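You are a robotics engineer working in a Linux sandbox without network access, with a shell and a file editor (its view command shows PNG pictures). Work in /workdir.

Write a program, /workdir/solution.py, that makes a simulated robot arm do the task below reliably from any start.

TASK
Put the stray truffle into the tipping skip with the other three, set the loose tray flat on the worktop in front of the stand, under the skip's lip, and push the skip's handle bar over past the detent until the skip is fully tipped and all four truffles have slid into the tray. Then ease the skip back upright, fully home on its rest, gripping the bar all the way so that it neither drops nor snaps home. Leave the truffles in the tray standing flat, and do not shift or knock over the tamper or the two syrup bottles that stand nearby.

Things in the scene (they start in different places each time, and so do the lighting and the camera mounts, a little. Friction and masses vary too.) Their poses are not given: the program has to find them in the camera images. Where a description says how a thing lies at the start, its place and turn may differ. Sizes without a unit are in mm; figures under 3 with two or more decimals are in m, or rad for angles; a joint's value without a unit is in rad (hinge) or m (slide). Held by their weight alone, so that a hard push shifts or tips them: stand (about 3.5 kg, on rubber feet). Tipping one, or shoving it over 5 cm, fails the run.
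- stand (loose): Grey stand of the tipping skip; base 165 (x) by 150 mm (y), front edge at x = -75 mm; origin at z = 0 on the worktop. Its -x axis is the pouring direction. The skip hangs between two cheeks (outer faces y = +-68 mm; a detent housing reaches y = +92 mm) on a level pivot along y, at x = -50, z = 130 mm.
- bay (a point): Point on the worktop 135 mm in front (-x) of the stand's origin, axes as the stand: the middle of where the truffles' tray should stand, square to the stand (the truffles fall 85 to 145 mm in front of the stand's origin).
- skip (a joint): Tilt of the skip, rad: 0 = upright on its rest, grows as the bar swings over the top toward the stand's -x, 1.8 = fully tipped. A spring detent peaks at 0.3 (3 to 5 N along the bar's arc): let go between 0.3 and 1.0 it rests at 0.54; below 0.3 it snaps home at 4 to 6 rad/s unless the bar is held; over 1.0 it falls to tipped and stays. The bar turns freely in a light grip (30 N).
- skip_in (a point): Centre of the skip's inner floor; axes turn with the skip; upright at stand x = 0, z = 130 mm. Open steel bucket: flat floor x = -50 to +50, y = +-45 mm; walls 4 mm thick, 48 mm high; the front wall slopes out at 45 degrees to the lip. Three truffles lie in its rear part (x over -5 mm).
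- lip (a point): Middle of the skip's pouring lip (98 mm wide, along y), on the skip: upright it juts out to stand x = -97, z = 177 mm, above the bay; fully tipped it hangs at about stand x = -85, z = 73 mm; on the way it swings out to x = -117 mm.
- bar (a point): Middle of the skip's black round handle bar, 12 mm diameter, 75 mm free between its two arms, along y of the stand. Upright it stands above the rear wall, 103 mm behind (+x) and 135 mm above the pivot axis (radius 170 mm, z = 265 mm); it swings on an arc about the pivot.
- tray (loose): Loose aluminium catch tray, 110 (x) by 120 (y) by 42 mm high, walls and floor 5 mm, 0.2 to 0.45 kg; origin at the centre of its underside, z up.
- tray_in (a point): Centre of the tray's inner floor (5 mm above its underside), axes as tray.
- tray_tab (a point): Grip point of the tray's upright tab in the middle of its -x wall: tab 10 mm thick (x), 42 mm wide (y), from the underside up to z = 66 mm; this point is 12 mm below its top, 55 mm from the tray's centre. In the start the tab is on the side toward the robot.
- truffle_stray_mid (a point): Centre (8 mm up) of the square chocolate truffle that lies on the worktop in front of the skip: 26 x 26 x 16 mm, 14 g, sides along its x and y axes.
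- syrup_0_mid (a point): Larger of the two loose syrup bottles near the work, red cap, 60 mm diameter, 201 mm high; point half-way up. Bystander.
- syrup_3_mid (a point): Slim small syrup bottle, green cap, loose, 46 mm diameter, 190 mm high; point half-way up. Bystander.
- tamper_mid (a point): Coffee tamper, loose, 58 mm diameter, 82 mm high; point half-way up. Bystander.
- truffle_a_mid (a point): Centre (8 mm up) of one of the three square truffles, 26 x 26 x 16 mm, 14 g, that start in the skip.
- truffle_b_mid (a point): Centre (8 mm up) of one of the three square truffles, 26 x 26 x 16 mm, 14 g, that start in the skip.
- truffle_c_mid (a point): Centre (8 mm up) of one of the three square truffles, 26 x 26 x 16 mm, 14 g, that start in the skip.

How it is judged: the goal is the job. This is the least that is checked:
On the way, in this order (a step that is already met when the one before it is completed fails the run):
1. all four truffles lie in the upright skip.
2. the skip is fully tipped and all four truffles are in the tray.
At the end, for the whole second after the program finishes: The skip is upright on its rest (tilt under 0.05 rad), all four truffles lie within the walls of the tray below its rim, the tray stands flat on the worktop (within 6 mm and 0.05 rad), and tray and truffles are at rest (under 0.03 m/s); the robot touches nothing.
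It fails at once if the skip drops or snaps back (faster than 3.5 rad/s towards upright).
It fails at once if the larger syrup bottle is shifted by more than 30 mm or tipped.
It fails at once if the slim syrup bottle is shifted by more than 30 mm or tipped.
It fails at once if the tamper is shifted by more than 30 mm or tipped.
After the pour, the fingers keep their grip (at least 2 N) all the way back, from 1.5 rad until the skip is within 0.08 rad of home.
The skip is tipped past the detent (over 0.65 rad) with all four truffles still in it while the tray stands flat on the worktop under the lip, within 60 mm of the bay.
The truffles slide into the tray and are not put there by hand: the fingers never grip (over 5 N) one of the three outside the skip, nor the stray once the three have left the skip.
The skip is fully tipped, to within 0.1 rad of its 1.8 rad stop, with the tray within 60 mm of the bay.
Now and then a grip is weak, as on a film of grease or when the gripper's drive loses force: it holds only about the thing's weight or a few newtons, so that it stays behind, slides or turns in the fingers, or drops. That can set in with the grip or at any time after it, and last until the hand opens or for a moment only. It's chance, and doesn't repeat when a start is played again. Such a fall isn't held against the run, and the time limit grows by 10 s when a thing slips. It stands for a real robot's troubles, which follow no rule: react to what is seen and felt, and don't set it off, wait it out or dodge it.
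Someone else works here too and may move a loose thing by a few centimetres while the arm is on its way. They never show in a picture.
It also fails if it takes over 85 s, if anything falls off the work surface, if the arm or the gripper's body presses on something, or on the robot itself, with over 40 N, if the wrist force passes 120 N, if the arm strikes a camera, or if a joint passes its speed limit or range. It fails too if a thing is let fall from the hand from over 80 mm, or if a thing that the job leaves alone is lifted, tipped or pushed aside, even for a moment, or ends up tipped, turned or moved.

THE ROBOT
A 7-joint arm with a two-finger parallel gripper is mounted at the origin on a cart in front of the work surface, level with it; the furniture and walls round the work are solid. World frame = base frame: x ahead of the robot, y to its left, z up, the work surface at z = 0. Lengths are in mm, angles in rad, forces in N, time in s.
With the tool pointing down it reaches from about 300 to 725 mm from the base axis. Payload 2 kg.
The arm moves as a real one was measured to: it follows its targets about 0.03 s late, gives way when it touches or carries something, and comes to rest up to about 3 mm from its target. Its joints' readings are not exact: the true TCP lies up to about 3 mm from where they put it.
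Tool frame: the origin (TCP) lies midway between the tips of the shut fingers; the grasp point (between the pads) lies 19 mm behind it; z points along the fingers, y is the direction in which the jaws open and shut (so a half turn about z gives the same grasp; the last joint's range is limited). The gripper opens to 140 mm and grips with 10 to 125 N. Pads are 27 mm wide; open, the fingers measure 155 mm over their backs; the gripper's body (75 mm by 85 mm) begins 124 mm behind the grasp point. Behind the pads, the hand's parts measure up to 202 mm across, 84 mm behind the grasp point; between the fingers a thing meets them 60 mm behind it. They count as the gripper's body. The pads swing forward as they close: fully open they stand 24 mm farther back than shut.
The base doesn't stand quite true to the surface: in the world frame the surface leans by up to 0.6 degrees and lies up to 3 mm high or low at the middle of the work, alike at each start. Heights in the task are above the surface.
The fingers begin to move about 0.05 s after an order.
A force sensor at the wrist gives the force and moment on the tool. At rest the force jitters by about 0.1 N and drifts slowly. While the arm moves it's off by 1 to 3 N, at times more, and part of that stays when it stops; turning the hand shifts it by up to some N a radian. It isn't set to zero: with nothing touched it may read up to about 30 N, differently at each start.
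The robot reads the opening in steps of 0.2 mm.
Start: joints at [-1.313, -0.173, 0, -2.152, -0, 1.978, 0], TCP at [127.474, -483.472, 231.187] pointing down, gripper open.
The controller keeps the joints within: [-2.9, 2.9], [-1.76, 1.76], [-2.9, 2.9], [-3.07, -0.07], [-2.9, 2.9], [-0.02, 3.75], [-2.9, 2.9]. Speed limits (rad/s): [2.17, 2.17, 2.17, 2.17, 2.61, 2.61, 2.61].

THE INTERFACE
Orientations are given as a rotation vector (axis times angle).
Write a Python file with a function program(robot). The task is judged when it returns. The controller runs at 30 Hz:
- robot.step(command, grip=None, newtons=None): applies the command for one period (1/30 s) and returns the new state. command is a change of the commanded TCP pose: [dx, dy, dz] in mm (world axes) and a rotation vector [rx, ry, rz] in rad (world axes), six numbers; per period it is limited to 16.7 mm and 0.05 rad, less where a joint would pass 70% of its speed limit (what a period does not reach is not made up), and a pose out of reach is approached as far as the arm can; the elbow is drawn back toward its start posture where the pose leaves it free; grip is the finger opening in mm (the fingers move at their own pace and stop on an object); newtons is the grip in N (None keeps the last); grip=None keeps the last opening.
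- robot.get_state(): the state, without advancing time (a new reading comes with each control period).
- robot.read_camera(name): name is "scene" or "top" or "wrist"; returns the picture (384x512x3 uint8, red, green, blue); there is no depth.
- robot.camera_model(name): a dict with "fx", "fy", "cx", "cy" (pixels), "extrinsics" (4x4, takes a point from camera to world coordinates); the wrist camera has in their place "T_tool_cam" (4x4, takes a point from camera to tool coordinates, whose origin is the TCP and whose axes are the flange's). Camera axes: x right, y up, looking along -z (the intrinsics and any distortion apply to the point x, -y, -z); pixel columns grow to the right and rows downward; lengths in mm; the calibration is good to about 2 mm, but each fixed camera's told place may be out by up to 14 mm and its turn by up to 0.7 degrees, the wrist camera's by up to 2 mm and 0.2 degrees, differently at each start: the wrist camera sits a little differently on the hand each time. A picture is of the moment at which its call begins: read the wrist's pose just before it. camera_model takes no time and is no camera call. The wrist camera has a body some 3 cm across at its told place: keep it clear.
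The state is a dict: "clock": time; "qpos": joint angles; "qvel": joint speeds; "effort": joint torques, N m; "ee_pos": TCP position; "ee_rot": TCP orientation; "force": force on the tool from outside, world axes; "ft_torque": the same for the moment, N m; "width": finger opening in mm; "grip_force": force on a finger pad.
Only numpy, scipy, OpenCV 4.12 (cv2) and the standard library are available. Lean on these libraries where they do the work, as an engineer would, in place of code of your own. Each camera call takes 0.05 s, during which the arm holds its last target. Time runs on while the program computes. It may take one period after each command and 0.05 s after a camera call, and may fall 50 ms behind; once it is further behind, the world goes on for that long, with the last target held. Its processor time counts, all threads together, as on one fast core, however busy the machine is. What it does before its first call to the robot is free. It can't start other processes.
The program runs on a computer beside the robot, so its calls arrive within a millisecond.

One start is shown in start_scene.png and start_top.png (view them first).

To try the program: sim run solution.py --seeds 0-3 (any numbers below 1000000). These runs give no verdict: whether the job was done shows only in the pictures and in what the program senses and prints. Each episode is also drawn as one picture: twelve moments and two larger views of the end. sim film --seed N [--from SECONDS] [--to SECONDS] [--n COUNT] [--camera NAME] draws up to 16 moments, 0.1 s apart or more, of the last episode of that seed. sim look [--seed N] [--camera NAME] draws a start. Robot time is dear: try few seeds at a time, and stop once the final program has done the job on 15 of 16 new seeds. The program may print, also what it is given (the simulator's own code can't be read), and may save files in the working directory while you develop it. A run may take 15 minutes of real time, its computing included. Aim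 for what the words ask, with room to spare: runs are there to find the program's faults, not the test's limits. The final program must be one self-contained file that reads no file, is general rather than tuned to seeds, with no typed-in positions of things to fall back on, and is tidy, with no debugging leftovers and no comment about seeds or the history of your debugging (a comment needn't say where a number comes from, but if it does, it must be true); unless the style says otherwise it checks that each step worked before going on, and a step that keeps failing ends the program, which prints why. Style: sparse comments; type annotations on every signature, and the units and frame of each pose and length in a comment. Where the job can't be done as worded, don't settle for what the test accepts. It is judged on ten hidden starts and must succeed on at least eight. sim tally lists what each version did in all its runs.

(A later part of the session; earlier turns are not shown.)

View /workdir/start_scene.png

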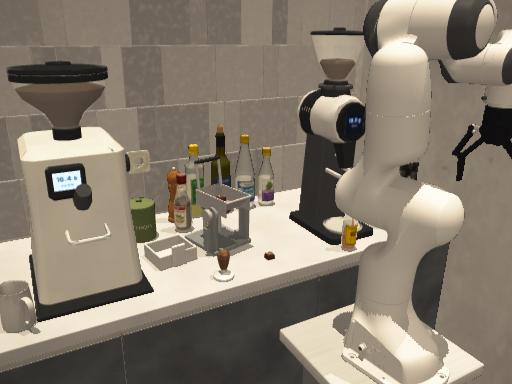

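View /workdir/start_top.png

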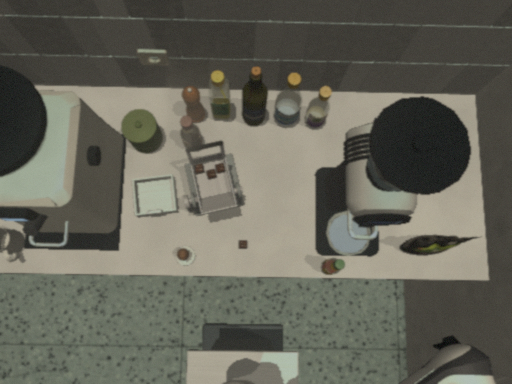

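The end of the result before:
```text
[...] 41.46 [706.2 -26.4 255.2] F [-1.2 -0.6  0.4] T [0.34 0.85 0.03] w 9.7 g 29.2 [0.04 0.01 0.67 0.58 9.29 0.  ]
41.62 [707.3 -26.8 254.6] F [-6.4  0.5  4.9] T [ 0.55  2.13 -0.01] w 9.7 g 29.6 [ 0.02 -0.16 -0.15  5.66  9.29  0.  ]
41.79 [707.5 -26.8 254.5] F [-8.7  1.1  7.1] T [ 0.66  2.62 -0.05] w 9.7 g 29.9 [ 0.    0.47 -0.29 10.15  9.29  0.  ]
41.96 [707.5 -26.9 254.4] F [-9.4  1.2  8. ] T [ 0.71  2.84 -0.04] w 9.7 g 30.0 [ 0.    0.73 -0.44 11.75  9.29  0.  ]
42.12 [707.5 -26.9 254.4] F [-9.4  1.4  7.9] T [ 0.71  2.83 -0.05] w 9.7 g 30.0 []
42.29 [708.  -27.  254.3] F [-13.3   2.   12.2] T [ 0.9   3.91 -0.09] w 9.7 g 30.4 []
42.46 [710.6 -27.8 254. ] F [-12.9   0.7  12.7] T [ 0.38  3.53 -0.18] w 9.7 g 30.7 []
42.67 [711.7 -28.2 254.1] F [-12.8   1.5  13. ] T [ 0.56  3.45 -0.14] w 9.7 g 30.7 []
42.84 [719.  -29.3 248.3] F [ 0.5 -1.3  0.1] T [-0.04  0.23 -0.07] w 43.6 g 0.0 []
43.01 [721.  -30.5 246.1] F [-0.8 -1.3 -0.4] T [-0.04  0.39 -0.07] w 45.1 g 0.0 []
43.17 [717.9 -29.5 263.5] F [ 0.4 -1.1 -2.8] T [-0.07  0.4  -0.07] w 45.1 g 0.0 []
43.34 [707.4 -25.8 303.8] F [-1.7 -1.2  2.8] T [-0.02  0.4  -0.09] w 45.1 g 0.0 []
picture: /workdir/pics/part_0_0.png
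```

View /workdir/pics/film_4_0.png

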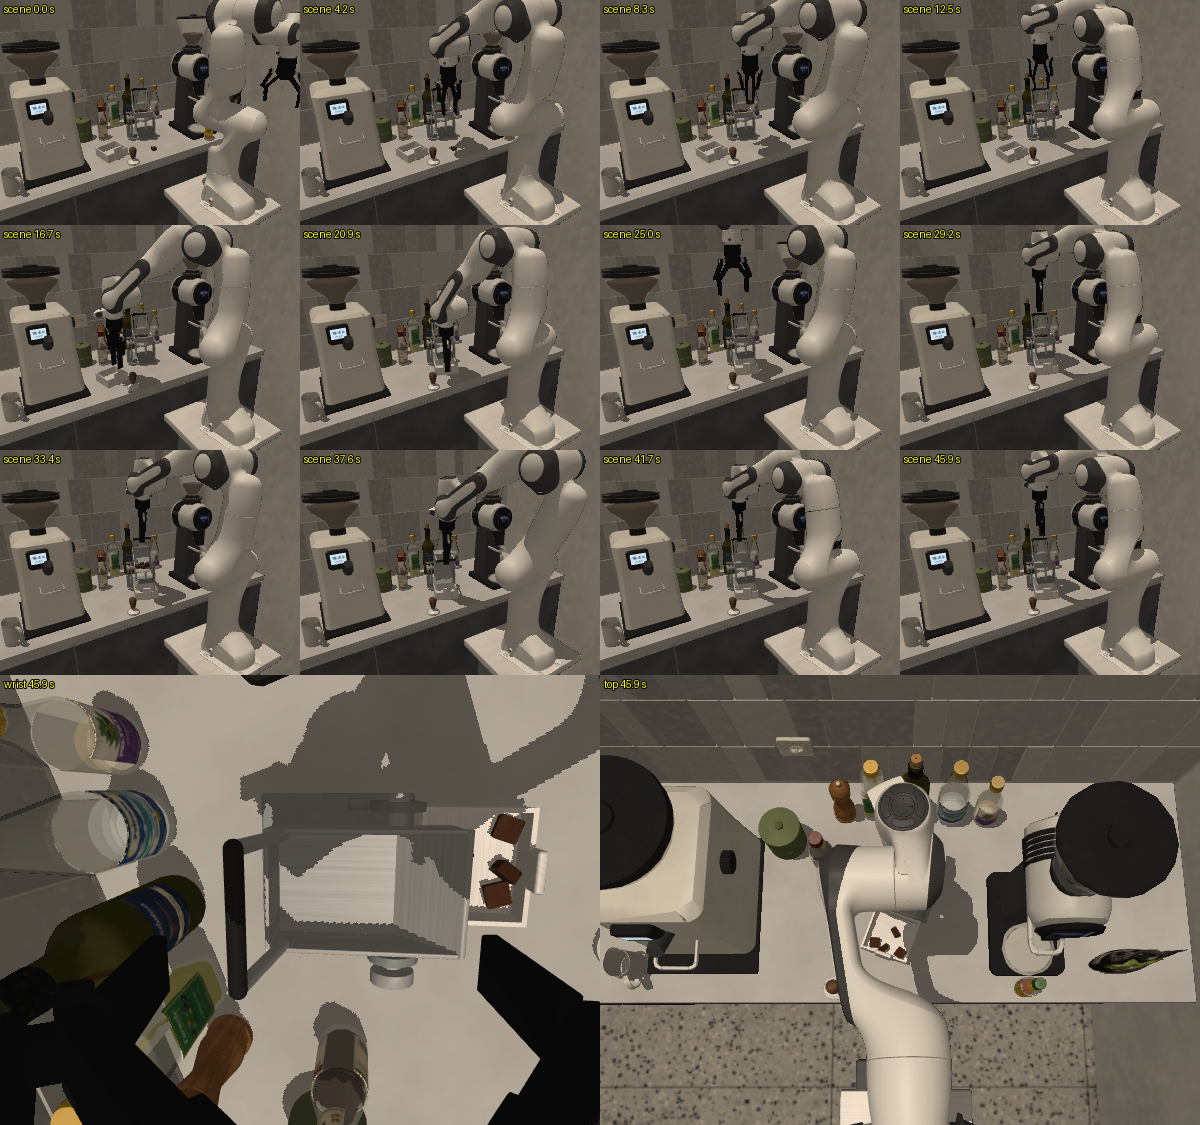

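```bash
cd /workdir; python3 - <<'E'
s=open('solution.py').read()
def rep(a,b):
    global s
    assert s.count(a)==1,(a,s.count(a)); s=s.replace(a,b)
def between(a,b,new):
    global s
    i=s.index(a);j=s.index(b,i) if b else len(s);s=s[:i]+new+s[j:]
between('def chocolate_area','# ---------------------------------------------------------------- planning','''def chocolate_area(view: View, pose: Pose, region: Array) -> float:
    # Brown area (mm^2) within a level rectangle given in mm in the frame of `pose`.
    brown, inside = np.zeros((2, *view.grey.shape), np.uint8)
    cv2.drawContours(brown, view.brown_patches(), -1, 1, -1)
    cv2.fillConvexPoly(inside, np.rint(view.project(to_world(pose, region))).astype(np.int32), 1)
    return float((brown & inside).sum() / max(inside.sum(), 1) * np.ptp(region[:, :2], axis=0).prod())


''')
rep("SKIP_INSIDE = rectangle(-80, 52, 47, 144)\n","SKIP_INSIDE = rectangle(-80, 52, 47, 144)\nSKIP_FRONT = rectangle(-80, -18, 47, 144)\nTRAY_INSIDE = rectangle(-54, 54, 59, 20)\n")
rep("# The upright skip is described in the stand's frame.","# mm; the upright skip in the stand's frame, the others in their own.")
rep('''    return 0.5 - 0.5 * np.cos(np.linspace(0, np.pi, int(seconds * RATE) + 2)[1:])
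''','''    t = np.linspace(0, 1, int(seconds * RATE) + 2)[1:]
    return t ** 3 * (10 - 15 * t + 6 * t * t)
''')
rep("speed: float = 260.0","speed: float = 220.0")
rep("np.sqrt(distance / 350), np.linalg.norm(turn) / 0.85","np.sqrt(distance / 200), np.linalg.norm(turn) / 0.7")
rep("hand(0.0), 330)","hand(0.0))")
rep("arm.rise(min(CLEAR_Z, arm.pos[2] + 120))","arm.rise(OVER_LIP_Z)")
rep("CLEAR_Z = 305.0\n","CLEAR_Z = 305.0\nOVER_LIP_Z = 215.0\n")
rep("np.r_[arm.pos[:2], 230]","np.r_[arm.pos[:2], OVER_LIP_Z]")
rep("BAY_X = ","HOME, DETENT, LEDGE, BALANCE, TIPPED = 0.0, 0.3, 0.54, 1.0, 1.8  # rad, the skip's tilt\nBAY_X = ")
rep("BAR_DEPTH = 22.0","BAR_DEPTH = 24.0")
rep('''    def preshape(''','''    def ease_fingers(self, opening: float, newtons: float) -> None:
        # opening: mm.
        start = self.state["width"]
        for width in np.linspace(start, opening, int(abs(opening - start) / 1.5)):
            self.tick(self.pos, self.rot, width, newtons)
        self.fingers(opening, newtons)

    def preshape(''')
rep('''    def look(self) -> View:
        self.settle()
        state''','''    def look(self) -> View:
        self.settle()
        return self.picture()

    def picture(self) -> View:
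        state''')
rep('''        self.strays: list[Pose] = []
''','''        self.strays: list[Pose] = []
        self.tilt = HOME  # rad
        self.give = np.zeros(2)  # mm off the bar's arc: away from the pivot, and along the stand's y
''')
between('    def jaw_yaw','    def tray_is_in_bay','''    def stray_grasp(self, truffle: Pose) -> tuple[Rotation, float]:
        """Tool orientation (world) square to the truffle and clear of its neighbours, and its lean (rad)."""
        nearest = self.stand[3] + wrap(truffle[3] - self.stand[3], np.pi / 2)

        def cost(grasp: tuple[float, float]) -> float:
            yaw, lean = grasp
            rot = hand(yaw, lean, yaw)
            backs = truffle[:3] + rot.apply(FINGER_BACKS)
            gaps = [np.linalg.norm((backs - knob)[:, :2], axis=1).min() - TAMPER_RADIUS for knob in self.knobs]
            gaps.append(tray_gap(self.tray, np.c_[backs, [0, 0]]))
            x, y, _ = to_local(self.stand, truffle[:3] + rot.apply(HAND_CORNERS)).T
            gaps.append(np.maximum(LIP_X - x, np.abs(y) - 92).min())
            return abs(yaw - self.stand[3]) + 3 * lean + 0.2 * sum(max(0.0, 20 - gap) for gap in gaps)

        yaw, lean = min(product((nearest, nearest - np.pi / 2, nearest + np.pi / 2), (0.0, 0.2, 0.4)), key=cost)
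        return hand(yaw, lean, yaw), lean

    def track_stray(self) -> bool:
        """Come down over the stray in two stages, starting over if it is not where it was."""
        self.arm.preshape(56)
        height = 120  # mm above the worktop
        for _ in range(6):
            truffle = self.strays[0]
            rot, _ = self.stray_grasp(truffle)
            self.arm.move(truffle[:3] - rot.apply([0, 0, height]), rot)
            self.note_brown_things(self.arm.look())
            if not self.strays:
                break
            still = np.linalg.norm((self.strays[0] - truffle)[:2]) < 8
            if height == 30:
                if still:
                    return True
                self.arm.back_off(90)
            height = 30 if still else 120
        return False

    def pick_stray(self) -> float | None:
        """Grip the stray and lift it above the lip; return the tool's lean (rad), or None if it is not held."""
        arm, truffle = self.arm, self.strays[0]
        rot, lean = self.stray_grasp(truffle)
        arm.tare()
        if (arm.move(truffle[:3] + [0, 0, 9 + 14 * lean], rot, 45, lambda: arm.force()[2] > 8)
                or not arm.lower(truffle[2] - 14, 4)):
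            return None
        low = np.r_[arm.pos[:2], arm.state["ee_pos"][2] + 5]  # mm, world; the tips swing down as they shut
        arm.move(low)
        arm.fingers(0, TRUFFLE_GRIP)

        def slipping() -> bool:
            return not arm.holds(26, TRUFFLE_GRIP / 2)

        if slipping():
            return None
        if not arm.move(low - rot.apply([0, 0, OVER_LIP_Z]), until=slipping):
            return lean
        if arm.holds(26, 0.0):
            arm.wait(0.2)
            arm.move(low + [0, 0, 3], speed=120, until=lambda: arm.force()[2] > 8)
        return None

    def put_stray_in(self, lean: float) -> bool:
        # lean: rad, as when the truffle was gripped.
        arm = self.arm
        self.look_at_skip(0.0)
        if arm.state["width"] < 10:
            return False
        rot = hand(self.stand[3], lean, self.stand[3])
        floor = to_world(self.stand, [DROP_X, 0, 133 + 14 * lean])
        arm.move(floor - rot.apply([0, 0, 150]), rot)
        arm.tare()
        if not arm.move(floor + [0, 0, 10], speed=130, until=lambda: arm.force()[2] > 8):
            arm.wait(0.2)
            arm.tare()
            arm.lower(floor[2] - 7, 2.5)
        arm.move(arm.pos + [0, 0, 1.5])
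        arm.fingers(42)
        arm.back_off(160)
        arm.preshape(140)
        return chocolate_area(self.look_at_skip(np.pi / 4), self.stand, SKIP_FRONT) > 0.4 * TRUFFLE_AREA

    def load_skip(self) -> None:
        three = chocolate_area(self.survey(), self.stand, SKIP_INSIDE)  # mm^2
        for attempt in range(TRIES):
            lean = self.pick_stray() if self.strays and self.track_stray() else None
            if lean is None:
                self.arm.fingers(56)
                self.arm.back_off(max(0.0, OVER_LIP_Z - self.arm.pos[2]))
            elif self.put_stray_in(lean):
                return
            print("The stray truffle is not yet seen in the skip; looking again.")
            view = self.survey(attempt)
            if not self.strays and chocolate_area(view, self.stand, SKIP_INSIDE) > 1.1 * three:
                return
        raise Failure("could not put the stray truffle into the skip")

''')
rep("def survey(self) -> View:","def survey(self, first: int = 0) -> View:")
rep("in SURVEY_OFFSETS:","in np.roll(SURVEY_OFFSETS, -first, axis=0):")
rep("DROP_X = -31.0\n","DROP_X = -31.0\nLIP_X = -100.0\n")
rep("LOW_LIFT, HIGH","""# Tool frame, opened for a truffle; mm.
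FINGER_BACKS = np.array([(0, -45, -60), (0, 45, -60)], float)
HAND_CORNERS = np.array([*product((-18, 18), (-80, 80), [-103]), *product((-38, 38), (-43, 43), [-143])], float)

LOW_LIFT, HIGH""")
rep('''    def lower(''','''    def back_off(self, distance: float) -> None:
        # distance: mm along the tool's -z.
        self.move(self.pos - self.rot.apply([0, 0, distance]))

    def lower(''')
between('    def carry_tray',None,'''    def carry_tray(self) -> None:
        """From above the tab, take the tray to the bay; set it down early if it slips or meets something."""
        arm, start = self.arm, self.tray
        bay = shifted(self.stand, BAY_X)
        before_bay = shifted(bay, -10)
        outline = to_world(self.stand, sample([STAND_OUTLINE], 14)[0])
        stand_discs = np.c_[outline, np.full(len(outline), 3)]
        tamper_discs = [np.r_[knob, TAMPER_RADIUS][None] for knob in self.knobs]
        via, shortfall = tray_route(start, before_bay, np.vstack([stand_discs, *tamper_discs]))
        lift = LOW_LIFT
        if shortfall > 10 or not self.knobs:
            via, lift = tray_route(start, before_bay, stand_discs)[0], HIGH_LIFT

        def carried() -> Pose:
            x, y, _ = arm.rot.apply([0, 1, 0])
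            return shifted(np.r_[arm.pos[:2], start[2], np.arctan2(y, x)], -TAB_X)

        def over_tamper() -> bool:
            return lift == HIGH_LIFT and any(tray_gap(carried(), disc) < 5 for disc in tamper_discs)

        def trouble() -> bool:
            return np.linalg.norm(arm.force()[:2]) > 9 or not (arm.holds(10, TRAY_GRIP / 2) or over_tamper())

        def bring(pose: Pose, height: float, speed: float, until: Callable[[], bool] | None = trouble) -> bool:
            # height: mm, underside above the worktop; speed: mm/s.
            return not arm.move(to_world(pose, [TAB_X, 0, TAB_TCP_Z + height]), hand(pose[3] + np.pi / 2), speed, until)

        arm.tare()
        if not bring(start, 0, 70, lambda: arm.force()[2] > 8):
            return
        arm.fingers(0, TRAY_GRIP)
        if (bring(start, lift, 100) and bring(via, lift, 150) and bring(before_bay, lift, 150)
                and bring(before_bay, LOW_LIFT, 90)):
            bring(bay, 12, 30)
        elif over_tamper():
            bring(start, arm.pos[2] - TAB_TCP_Z, 100, None)
        arm.wait(0.2)
        arm.move(np.r_[arm.pos[:2], min(arm.pos[2], start[2] + TAB_TCP_Z + 12)], speed=60,
                 until=lambda: arm.force()[2] > 6)
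        arm.lower(start[2] + TAB_TCP_Z - 8, 2.5)
        self.tray = carried()
        arm.fingers(30)

    def set_tray(self) -> None:
        arm = self.arm
        for attempt in range(TRIES + 1):
            arm.preshape(100)
            if not self.track_tray(OVER_LIP_Z):
                self.survey()
                continue
            if self.tray_is_in_bay():
                return
            if attempt:
                print("The tray is not in the bay yet; looking again.")
                self.survey()
                arm.preshape(100)
                self.track_tray(OVER_LIP_Z)
            arm.fingers(44)
            if attempt < TRIES and self.track_tray(100):
                self.carry_tray()
            arm.rise(OVER_LIP_Z)
        raise Failure("could not set the tray in the bay")

    def has_moved(self, shape: Shape, pose: Pose, limit: float) -> bool:
        """Whether a partly hidden thing is clearly seen more than `limit` mm from its Pose."""
        view = self.arm.picture()
        seen, match = view.search(shape, pose, 60, 0.25)
        return bool(np.linalg.norm((seen - pose)[:2]) > limit and match > max(0.18, 1.4 * view.fit(shape, pose)[1]))

    def grip_bar(self) -> bool:
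        """Grip the bar of the skip resting at self.tilt; back off again if that fails."""
        arm = self.arm
        pos, rot = on_bar(self.stand, self.tilt)
        self.give = np.zeros(2)
        arm.preshape(45)
        arm.move(pos - rot.apply([0, 0, 60]), rot)
        arm.fingers(45)
        arm.tare()
        if not arm.move(pos, speed=60, until=lambda: np.linalg.norm(arm.force()) > 7):
            arm.settle()
            if self.tilt != HOME or not self.has_moved(SKIP, self.stand, 7):
                arm.tare()
                arm.ease_fingers(0, BAR_GRIP)
                if arm.holds(12, BAR_GRIP / 2):
                    return True
        self.leave_bar()
        return False

    def leave_bar(self) -> None:
        self.arm.ease_fingers(45, BAR_GRIP)
        self.arm.back_off(60)

    def follow_arc(self, tilt: float) -> float:
        """One period on the bar's arc at `tilt` (rad); return the bar's push (N) toward tipped."""
        self.tilt = tilt
        pos, rot = on_bar(self.stand, tilt)
        angle = tilt + BAR_ANGLE
        across = turned([(-np.sin(angle), 0, np.cos(angle)), (0, 1, 0)], self.stand[3])
        push = across @ self.arm.force()
        # Yielding to small forces would let the turning bar roll out along the pads.
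        self.give = np.clip(self.give + 0.05 * (push - np.clip(push, -7, 7)), -4, 4)
        self.arm.tick(pos + self.give @ across, rot)
        if np.linalg.norm(self.arm.force()) > 25:
            raise Failure("the skip is jammed")
        return float(np.cross(*across) @ self.arm.force())

    def swing(self, goal: float, watch_grip: bool = True) -> bool:
        """Take the bar to a resting tilt (rad), feeling for the end stops; False if the grip gives out."""
        direction = np.sign(goal - self.tilt) if goal == LEDGE else np.sign(goal - LEDGE)
        overrun = 0.0 if goal == LEDGE else 0.12  # rad
        speed, weak = 0.0, 0  # rad/s, periods
        while (left := direction * (goal - self.tilt)) > -overrun:
            speed = min(speed + 0.8 / RATE, SWING_SPEED, max(0.08, 2.5 * left))
            resistance = -direction * self.follow_arc(self.tilt + direction * speed / RATE)
            weak = 0 if self.arm.holds(12, BAR_GRIP / 3) else weak + 1
            if watch_grip and weak >= 3:
                return False
            if overrun and left < 0.06 and resistance > 5.5:
                for _ in range(4):
                    self.follow_arc(self.tilt - direction * 0.002)
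                return True
        return not overrun

    def take_skip_to(self, goal: float) -> None:
        """Swing to a resting tilt (rad); if the grip gives out, renew it where the skip rests by itself."""
        for _ in range(TRIES):
            if self.swing(goal):
                return
            print("The grip on the bar gave out; gripping it afresh.")
            rest = HOME if self.tilt < DETENT else LEDGE if self.tilt < BALANCE else TIPPED
            if self.arm.state["width"] > 5:
                if goal == HOME and rest == LEDGE:
                    rest = TIPPED  # the way home is to be made in one unbroken grip
                if self.swing(rest, watch_grip=False) and rest == goal == HOME:
                    return
            self.leave_bar()
            self.regrip_bar(rest)
        raise Failure("could not swing the skip to its stop")

    def regrip_bar(self, likely: float) -> None:
        # likely: rad, the tilt at which the skip should be resting.
        for rest in [likely] + sorted((HOME, LEDGE, TIPPED), key=lambda tilt: abs(tilt - likely)):
            if abs(rest - self.tilt) > 0.15:
                self.arm.rise(CLEAR_Z + 30)
                self.arm.move(np.r_[on_bar(self.stand, rest)[0][:2], self.arm.pos[2]])
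            self.tilt = rest
            if self.grip_bar():
                return
        raise Failure("lost the bar")

    def pour(self) -> bool:
        """Tip the skip and ease it home; False if the bar or the tray was not where it should be."""
        self.arm.preshape(140)
        self.look_at_skip(np.pi / 2)
        self.tilt = HOME
        if not (self.tray_is_in_bay() and self.grip_bar()):
            return False
        self.take_skip_to(LEDGE)
        tray_waits = not self.has_moved(TRAY, self.tray, 12)
        if tray_waits:
            self.take_skip_to(TIPPED)
            self.arm.wait(0.8)
        self.take_skip_to(HOME)
        self.leave_bar()
        return tray_waits

    def run(self) -> None:
        self.arm.move(TUCKED, hand(-0.6), 190)
        self.load_skip()
        for _ in range(TRIES):
            self.set_tray()
            poured = self.pour()
            view = self.survey()
            if poured and chocolate_area(view, self.stand, SKIP_INSIDE) < 0.3 * TRUFFLE_AREA:
                break
            print("The skip is not emptied yet; starting over from the tray.")
        else:
            raise Failure("could not empty the skip")
        spilt = [stray for stray in self.strays if np.abs(to_local(self.tray, stray[:3])[:2]).max() > 62]
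        if spilt or chocolate_area(view, self.tray, TRAY_INSIDE) < 1.5 * TRUFFLE_AREA:
            raise Failure("not all the truffles landed in the tray")


def program(robot: Any) -> None:
    cv2.setNumThreads(1)
    try:
        Job(robot).run()
        print("Done: the truffles are in the tray and the skip is home.")
    except Failure as failure:
        print(f"Stopped: {failure}.")
''')
rep("BAR_LEAN = 0.25  # rad\n","BAR_LEAN = 0.25  # rad\nSWING_SPEED = 0.4  # rad/s\n")
open('solution.py','w').write(s)
t=open('tail.txt').read()
t=t.replace("    def p(robot):","""    fa=Job.follow_arc
    def fa2(s,t):
        r=fa(s,t);a=t+BAR_ANGLE;LOG.append((s.arm.state['clock'],t,r,*(turned([(-np.sin(a),0,np.cos(a)),(0,1,0)],s.stand[3])@s.arm.force()),*s.give));return r
    Job.follow_arc=fa2
    wrapf(Job,'has_moved',lambda a,r:r);wrapf(Job,'pick_stray',lambda a,r:(r,to_local(a[0].stand,a[0].strays[0][:3])))
    def p(robot):""")
open('tail.txt','w').write(t)
E
bash run.sh 3; python3 show.py 3; python3 pl.py 3 30 60 6 | grep -v '\[\]$'
```

View /workdir/m1.png

```text
seed 3: ran (65.22 s, 1.42 s of it while the program computed)
  peaks (forces smoothed over 0.04 s; joint_speed as a share of its limit): {'wrist_N': 23.44, 'joint_speed': 0.63}; upsets: ['tray was moved 25 mm at 5.2 s']
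  printed:
    The tray is not in the bay yet; looking again.
    Done: the truffles are in the tray and the skip is home.
    log 9185
seed 3 drawn, picture: /workdir/pics/film_5_3.png
1 run
  3.8 search v0 SKIP [631.81  84.07   0.     0.13] 0.44
  3.8 search v0 TRAY [472.86 266.09   0.     0.37] 0.57
  3.8 brown_things ([([439.09,  32.23,   0.  ,   0.55])], [([439.49, 128.57,  62.  ])])
  3.8 chocolate_area 1775.8090019569472
  5.8 brown_things ([([439.47,  32.77,   0.  ,   0.53])], [])
  6.8 brown_things ([([439.52,  32.34,   0.  ,   0.51])], [])
  7.9 lower (True, ([439.21,  31.5 ,  -0.02]), ([-1.89, -0.52,  5.23]))
  8.4 fingers (0, 23.2, 19.5, ([ 0.07, -0.08,  0.16]))
  9.5 pick_stray (0.0, ([-197.33,  -26.64,    0.  ]))
 10.8 search v3 SKIP [632.81  84.67   0.     0.13] 0.38
 13.1 lower (True, ([602.17,  79.7 , 135.36]), ([-0.08, -0.04,  3.29]))
 13.6 fingers (42, 42.1, 0.0, ([-0.03, -0.03, -0.03]))
 15.9 search v4 SKIP [632.81  84.47   0.     0.12] 0.34
 15.9 chocolate_area 540.2154488517745
 17.7 search v5 TRAY [461.86 286.74   0.     0.38] 0.44
 17.7 brown_things ([], [([441.77, 126.16,  62.  ])])
 18.4 search v6 TRAY [462.04 286.82   0.     0.38] 0.43
 18.4 brown_things ([], [([442.01, 125.58,  62.  ])])
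 18.8 fingers (44, 44.1, 0.0, ([ 0.22, -0.32, -0.06]))
 19.8 search v7 TRAY [463.01 286.15   0.     0.38] 0.39
 19.8 brown_things ([], [])
 19.8 tray_route (([497.99, 242.21,   0.  ,   0.12]), 20.652296517531035)
 19.8 tray_route (([442.98, 198.28,   0.  ,   0.25]), 0.0)
 21.3 fingers (0, 7.7, 81.2, ([-0.88, -0.4 ,  3.79]))
 25.5 lower (True, ([445.53,  59.4 ,  46.2 ]), ([-1.55,  0.11,  8.62]))
 25.7 fingers (30, 29.9, 0.0, ([-0.32,  0.08, -0.51]))
 27.1 search v8 TRAY [493.7   91.35   0.     0.15] 0.40
 27.1 brown_things ([], [([442.11, 183.92,  62.  ])])
 27.7 search v9 TRAY [493.7   90.95   0.     0.15] 0.40
 27.7 brown_things ([], [([442.11, 184.48,  62.  ])])
 30.5 search v10 SKIP [631.99  84.2    0.     0.13] 0.45
 30.5 search v10 TRAY [492.33  90.13   0.     0.15] 0.41
 30.5 brown_things ([], [([440.8 , 183.31,  62.  ])])
 33.6 search v11 TRAY [493.51  90.84   0.     0.15] 0.40
 33.6 brown_things ([], [([442.  , 184.08,  62.  ])])
 34.1 fingers (44, 44.1, 0.0, ([-0.01,  0.13, -0.21]))
 35.0 search v12 TRAY [494.29  90.47   0.     0.16] 0.39
 35.0 brown_things ([], [])
 35.0 tray_route (([494.29,  90.47,   0.  ,   0.16]), 0.0)
 36.5 fingers (0, 7.5, 81.0, ([-1.11, -0.22,  3.63]))
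 39.2 lower (True, ([442.53,  58.18,  30.54]), ([-0.28, -0.1 ,  2.98]))
 39.4 fingers (30, 29.9, 0.0, ([ 0.2 ,  0.  , -0.01]))
 40.9 search v13 TRAY [496.57  67.75   0.     0.13] 0.43
 40.9 brown_things ([], [([442.22, 184.22,  62.  ])])
 42.3 search v14 SKIP [633.33  84.58   0.     0.13] 0.39
 43.1 fingers (45, 45.1, 0.0, ([-0.14, -0.07,  0.03]))
 44.3 search v15 SKIP [633.78  84.69   0.     0.12] 0.25
 44.3 has_moved False
 45.6 fingers (0, 10.2, 29.2, ([1.48, 0.08, 0.01]))
 47.8 swing ((0.54,), True, np.float64(0.5426469036541748))
 47.8 search v16 TRAY [494.99  67.3    0.     0.13] 0.27
 47.8 has_moved False
 52.4 swing ((1.8,), True, np.float64(1.8218645431393188))
 59.3 swing ((0.0,), True, np.float64(-0.036956634792084816))
 60.3 fingers (45, 45.1, 0.0, ([0.02, 0.09, 0.  ]))
 63.5 search v17 SKIP [632.06  84.28   0.     0.13] 0.43
 63.5 search v17 TRAY [495.39  66.23   0.     0.13] 0.41
 63.5 brown_things ([([474.32,  21.8 ,   0.  ,   0.31])], [([440.9 , 183.09,  62.  ])])
 63.5 chocolate_area 0.0
 63.5 chocolate_area 1677.739712278354
45.77 [693.6  90.6 242.6] F [ 1.2 -0.3 -0.8] T [-0.18  0.06 -0.04] w 10.2 g 29.2 [ 0.01 -1.53  0.54 -0.23  0.    0.  ]
45.97 [689.1  90.  246.1] F [ 1.4  0.1 -2.2] T [-0.2  -0.12 -0.04] w 10.2 g 29.1 [ 0.06 -2.57 -0.47 -0.13  0.    0.  ]
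46.17 [679.6  88.8 252.6] F [ 3.6  0.4 -4.5] T [-0.14 -0.67 -0.05] w 10.0 g 29.0 [ 0.13 -4.63 -1.42  0.07  0.    0.  ]
46.37 [668.5  87.4 259.3] F [ 4.9  0.5 -4.2] T [-0.13 -1.03 -0.05] w 10.0 g 29.0 [ 0.21 -5.93 -1.19 -0.05  0.    0.  ]
46.57 [655.4  85.6 265.8] F [ 1.3 -0.6 -0.8] T [-0.25 -0.37 -0.07] w 10.0 g 29.5 [ 0.29 -3.35 -0.75 -0.54  0.    0.  ]
46.77 [642.6  84.  271. ] F [ 1.1 -0.6  1.1] T [-0.35 -0.23 -0.11] w 10.0 g 29.3 [ 0.37 -2.56  0.63 -0.49  0.    0.  ]
46.97 [630.1  82.4 274.8] F [ 0.3 -1.   1.3] T [-0.35 -0.11 -0.1 ] w 10.0 g 29.2 [ 0.44 -1.54  1.08 -0.83  0.    0.  ]
47.17 [622.8  81.6 276.5] F [ 1.7 -0.6  1.8] T [-0.31 -0.49 -0.09] w 10.0 g 29.1 [ 0.48 -1.25  1.97 -0.7   0.    0.  ]
47.37 [619.2  81.  277.2] F [ 1.9 -0.5  3.3] T [-0.29 -0.72 -0.09] w 10.0 g 29.3 [ 0.51 -2.12  2.35 -0.62  0.    0.  ]
47.57 [616.4  80.7 277.8] F [ 2.3 -0.7  1.6] T [-0.28 -0.8  -0.1 ] w 10.0 g 29.1 [ 0.52 -2.4   2.08 -0.72  0.    0.  ]
47.77 [614.2  80.5 278.1] F [ 2.8 -0.4  1.7] T [-0.25 -0.95 -0.1 ] w 10.0 g 29.1 [ 0.54 -2.96  2.24 -0.58  0.    0.  ]
48.02 [611.9  80.2 278.5] F [ 2.5 -0.5  2.5] T [-0.27 -0.82 -0.09] w 10.0 g 29.2 [ 0.55 -2.5   2.67 -0.63  0.    0.  ]
48.22 [606.7  79.5 279.3] F [ 2.3 -0.4  2.1] T [-0.28 -0.69 -0.11] w 10.0 g 29.1 [ 0.59 -2.95  2.67 -0.5   0.    0.  ]
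48.42 [595.   78.  280.4] F [ 2.5 -0.4  2.9] T [-0.28 -0.81 -0.11] w 10.0 g 29.1 [ 0.66 -2.96  3.16 -0.47  0.    0.  ]
48.62 [580.9  76.2 280.5] F [ 1.7 -0.7  4. ] T [-0.29 -0.91 -0.1 ] w 10.0 g 29.1 [ 0.74 -2.42  4.19 -0.51  0.    0.  ]
48.82 [567.7  74.6 279.6] F [ 2.9 -0.3  2.9] T [-0.29 -0.86 -0.11] w 10.0 g 29.4 [ 0.82 -3.1   3.75 -0.63  0.    0.  ]
49.02 [553.9  72.9 276.6] F [-0.4 -1.3  6.5] T [-0.38 -0.37 -0.1 ] w 10.0 g 30.4 [ 0.9  -2.33  5.07 -1.11  0.    0.  ]
49.22 [540.4  71.2 272.5] F [-0.5 -1.4  7.3] T [-0.42 -0.33 -0.11] w 10.0 g 30.7 [ 0.98 -2.56  5.21 -1.15  0.    0.  ]
49.42 [527.3  69.6 267.3] F [-0.9 -0.9  6.1] T [-0.42 -0.12 -0.11] w 10.0 g 30.8 [ 1.06 -2.57  3.5  -0.64  0.    0.  ]
49.62 [514.1  68.  261. ] F [-2.  -1.2  5.2] T [-0.45  0.47 -0.1 ] w 10.0 g 30.9 [ 1.14 -1.67  4.73 -0.81  0.    0.  ]
49.82 [501.   66.4 253.4] F [-2.  -1.3  3.7] T [-0.43  0.57 -0.08] w 10.0 g 30.9 [ 1.22 -0.64  4.42 -0.91  0.    0.  ]
50.02 [491.   65.2 246.4] F [-1.7 -1.   4.9] T [-0.36  0.13 -0.08] w 10.0 g 31.1 [ 1.3  -1.77  4.3  -0.75  0.    0.  ]
50.22 [479.9  63.9 237.1] F [-1.7 -1.   3.7] T [-0.34  0.23 -0.07] w 10.0 g 31.3 [ 1.38 -1.62  3.79 -0.57  0.    0.  ]
50.42 [470.3  62.7 227.4] F [-2.2 -0.9  4.1] T [-0.33  0.43 -0.07] w 10.0 g 31.6 [ 1.46 -1.57  3.12 -0.38  0.    0.  ]
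50.62 [461.4  61.6 217. ] F [-1.5 -0.5  3.5] T [-0.3   0.35 -0.05] w 10.0 g 31.9 [ 1.54 -1.65  2.05 -0.16  0.    0.  ]
50.82 [453.1  60.6 205.8] F [ 0.4 -0.   0.8] T [-0.19 -0.06 -0.04] w 10.0 g 31.9 [ 1.62 -1.39  1.27 -0.17  0.    0.  ]
51.02 [446.3  59.8 194.7] F [-0.9 -0.2  1.5] T [-0.17  0.1  -0.05] w 10.0 g 32.3 [ 1.69 -1.11  0.4   0.14  0.    0.  ]
51.22 [442.5  59.3 187.6] F [-1.  -0.4  1.1] T [-0.17  0.18 -0.03] w 10.0 g 32.5 [ 1.74 -0.85  0.75  0.02  0.    0.  ]
51.42 [440.9  59.2 184.4] F [-0.6 -0.2  2. ] T [-0.13  0.   -0.04] w 10.0 g 32.5 [ 1.76 -1.67  0.94  0.03  0.    0.  ]
51.62 [439.3  59.  181. ] F [0.1 0.2 0.3] T [-0.11  0.02 -0.02] w 10.0 g 32.6 [ 1.78 -0.6  -0.76  0.31  0.    0.  ]
51.82 [438.4  58.9 179. ] F [-0.2 -0.2  1.5] T [-0.09  0.05 -0.02] w 10.0 g 32.6 [ 1.8  -1.38  0.35  0.11  0.    0.  ]
52.02 [437.5  58.8 177. ] F [-1.3 -0.   3.5] T [-0.11  0.12 -0.02] w 10.0 g 32.8 [ 1.81 -2.37  1.66  0.23  0.    0.  ]
52.22 [437.3  58.7 176.8] F [-1.5 -0.2  6.9] T [-0.09 -0.01 -0.03] w 10.0 g 33.2 [ 1.83 -5.43  3.32  0.18  0.    0.  ]
53.22 [437.4  58.8 176.8] F [-1.1 -0.1  6. ] T [-0.1  -0.06 -0.01] w 10.0 g 33.1 [ 1.82 -5.44  3.01  0.26  0.    0.  ]
53.42 [437.7  58.8 177.3] F [ 0.3  0.1 -0.1] T [-0.1  -0.06 -0.02] w 10.0 g 32.5 [ 1.8  -1.26  0.07  0.24  0.    0.  ]
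53.62 [441.   59.2 184.3] F [ 1.9 -0.6 -1.9] T [-0.22 -0.07 -0.06] w 10.0 g 32.3 [ 1.74  0.56 -2.76 -0.35  0.    0.  ]
53.82 [446.5  59.9 194.3] F [ 2.  -0.8 -3.9] T [-0.36  0.28 -0.07] w 10.0 g 32.1 [ 1.66  1.67 -3.9  -0.86  0.    0.  ]
54.02 [452.8  60.6 204.6] F [ 0.8 -1.  -4.9] T [-0.42  0.55 -0.09] w 10.0 g 31.9 [ 1.58  2.85 -3.61 -0.66  0.    0.  ]
54.22 [460.6  61.6 215.4] F [-1.6 -0.8 -2.3] T [-0.52  1.15 -0.08] w 10.0 g 31.9 [ 1.5   2.3  -2.3  -0.54  0.    0.  ]
54.42 [469.4  62.6 225.6] F [-0.8 -0.8 -3.5] T [-0.56  1.26 -0.08] w 10.0 g 31.6 [ 1.42  2.23 -2.05 -0.52  0.    0.  ]
54.62 [478.8  63.8 235.3] F [-2.5 -1.4 -0.5] T [-0.64  1.62 -0.1 ] w 10.0 g 31.5 [ 1.34  2.3   0.89 -0.99  0.    0.  ]
54.82 [489.1  65.  244.2] F [-3.6 -1.5  0.8] T [-0.69  1.83 -0.1 ] w 10.0 g 31.4 [ 1.26  2.16  2.29 -0.45  0.    0.  ]
55.02 [500.1  66.4 252.4] F [-4.8 -1.7  2.9] T [-0.73  1.98 -0.09] w 10.0 g 31.3 [ 1.18  2.25  4.2  -0.97  0.    0.  ]
55.22 [512.   67.8 259.8] F [-4.5 -1.9  3.3] T [-0.72  1.94 -0.1 ] w 10.0 g 31.0 [ 1.1   2.28  4.39 -1.14  0.    0.  ]
55.42 [524.7  69.4 265.7] F [-2.1 -1.   1.6] T [-0.57  1.12 -0.09] w 10.0 g 30.9 [ 1.02  1.86  4.62 -0.84  0.    0.  ]
55.62 [537.8  71.1 270.3] F [-1.9 -1.3 -0.2] T [-0.67  1.28 -0.1 ] w 10.0 g 30.8 [ 0.94  1.95  3.22 -0.93  0.    0.  ]
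55.82 [551.2  72.7 273.6] F [-3.3 -1.5  3.4] T [-0.68  1.48 -0.1 ] w 10.0 g 31.7 [ 0.86  2.27  4.01 -1.02  0.    0.  ]
56.02 [564.7  74.4 275.9] F [-2.4 -1.9  3.3] T [-0.67  1.31 -0.1 ] w 10.0 g 32.0 [ 0.78  1.73  3.05 -1.15  0.    0.  ]
56.22 [578.2  76.1 277. ] F [-2.4 -1.7  2.4] T [-0.64  1.18 -0.11] w 10.0 g 32.2 [ 0.7   1.65  1.57 -1.01  0.    0.  ]
56.42 [591.7  77.8 277.1] F [-2.  -1.4  1.7] T [-0.62  1.08 -0.09] w 10.0 g 32.5 [ 0.62  1.98  2.21 -1.13  0.    0.  ]
56.62 [605.1  79.5 276. ] F [-1.8 -1.   1.6] T [-0.61  0.96 -0.09] w 10.0 g 32.8 [ 0.54  1.62  1.15 -0.54  0.    0.  ]
56.82 [618.4  81.1 274.1] F [-2.2 -1.3  0.4] T [-0.63  1.17 -0.08] w 10.0 g 33.0 [ 0.46  1.74  0.98 -1.23  0.    0.  ]
57.02 [629.9  82.5 271.5] F [-4.7 -2.   3.7] T [-0.76  1.86 -0.12] w 10.0 g 33.6 [ 0.38  4.32  1.48 -1.06  0.    0.  ]
57.22 [642.3  84.1 267.7] F [-3.6 -1.5  2.5] T [-0.63  1.36 -0.09] w 10.0 g 33.8 [ 0.3   3.56  1.05 -0.97  0.    0.  ]
57.42 [656.9  85.9 262. ] F [-0.  -0.8  0.4] T [-0.39  0.45 -0.03] w 10.0 g 33.7 [ 0.22  1.03  0.67 -0.56  0.    0.  ]
57.62 [668.9  87.5 256.2] F [-0.5 -0.8  0.9] T [-0.48  0.69 -0.05] w 10.0 g 33.9 [ 0.14  0.71  0.84 -0.56  0.    0.  ]
57.82 [679.2  88.9 250. ] F [ 0.8 -0.5 -0.4] T [-0.3   0.37 -0.02] w 10.0 g 34.2 [ 0.08 -0.88  0.7  -0.5   0.    0.  ]
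58.02 [683.5  89.4 247.3] F [-0.8 -0.5  0.6] T [-0.33  0.88 -0.02] w 10.0 g 34.2 [ 0.05  0.42  0.42 -0.22  0.    0.  ]
58.22 [686.7  89.9 245.3] F [-0.6 -0.5  1.1] T [-0.34  0.67 -0.02] w 10.0 g 34.1 [ 0.03  0.61  0.42 -0.16  0.    0.  ]
58.42 [688.5  90.1 244. ] F [-0.9 -0.5  1.1] T [-0.37  0.8  -0.02] w 10.0 g 34.1 [ 0.01  1.05  0.71 -0.3   0.    0.  ]
58.62 [690.5  90.3 242.6] F [-0.9 -0.7  1.7] T [-0.37  0.88 -0.03] w 10.0 g 34.1 [-0.    1.41  1.11 -0.43  0.    0.  ]
58.82 [692.9  90.7 240.7] F [-0.5 -0.2  0.5] T [-0.35  0.65 -0.03] w 10.0 g 34.2 [-0.02  0.52  0.29 -0.15  0.    0.  ]
59.02 [694.7  90.9 239.3] F [-2.7 -0.8  2.2] T [-0.44  1.24 -0.02] w 10.0 g 34.4 [-0.03  3.37  0.77 -0.31  0.    0.  ]
59.22 [694.8  90.9 239.3] F [-4.5 -1.1  4. ] T [-0.5   1.65 -0.03] w 10.0 g 34.6 [-0.04  6.37  0.61 -0.25  0.    0.  ]
```

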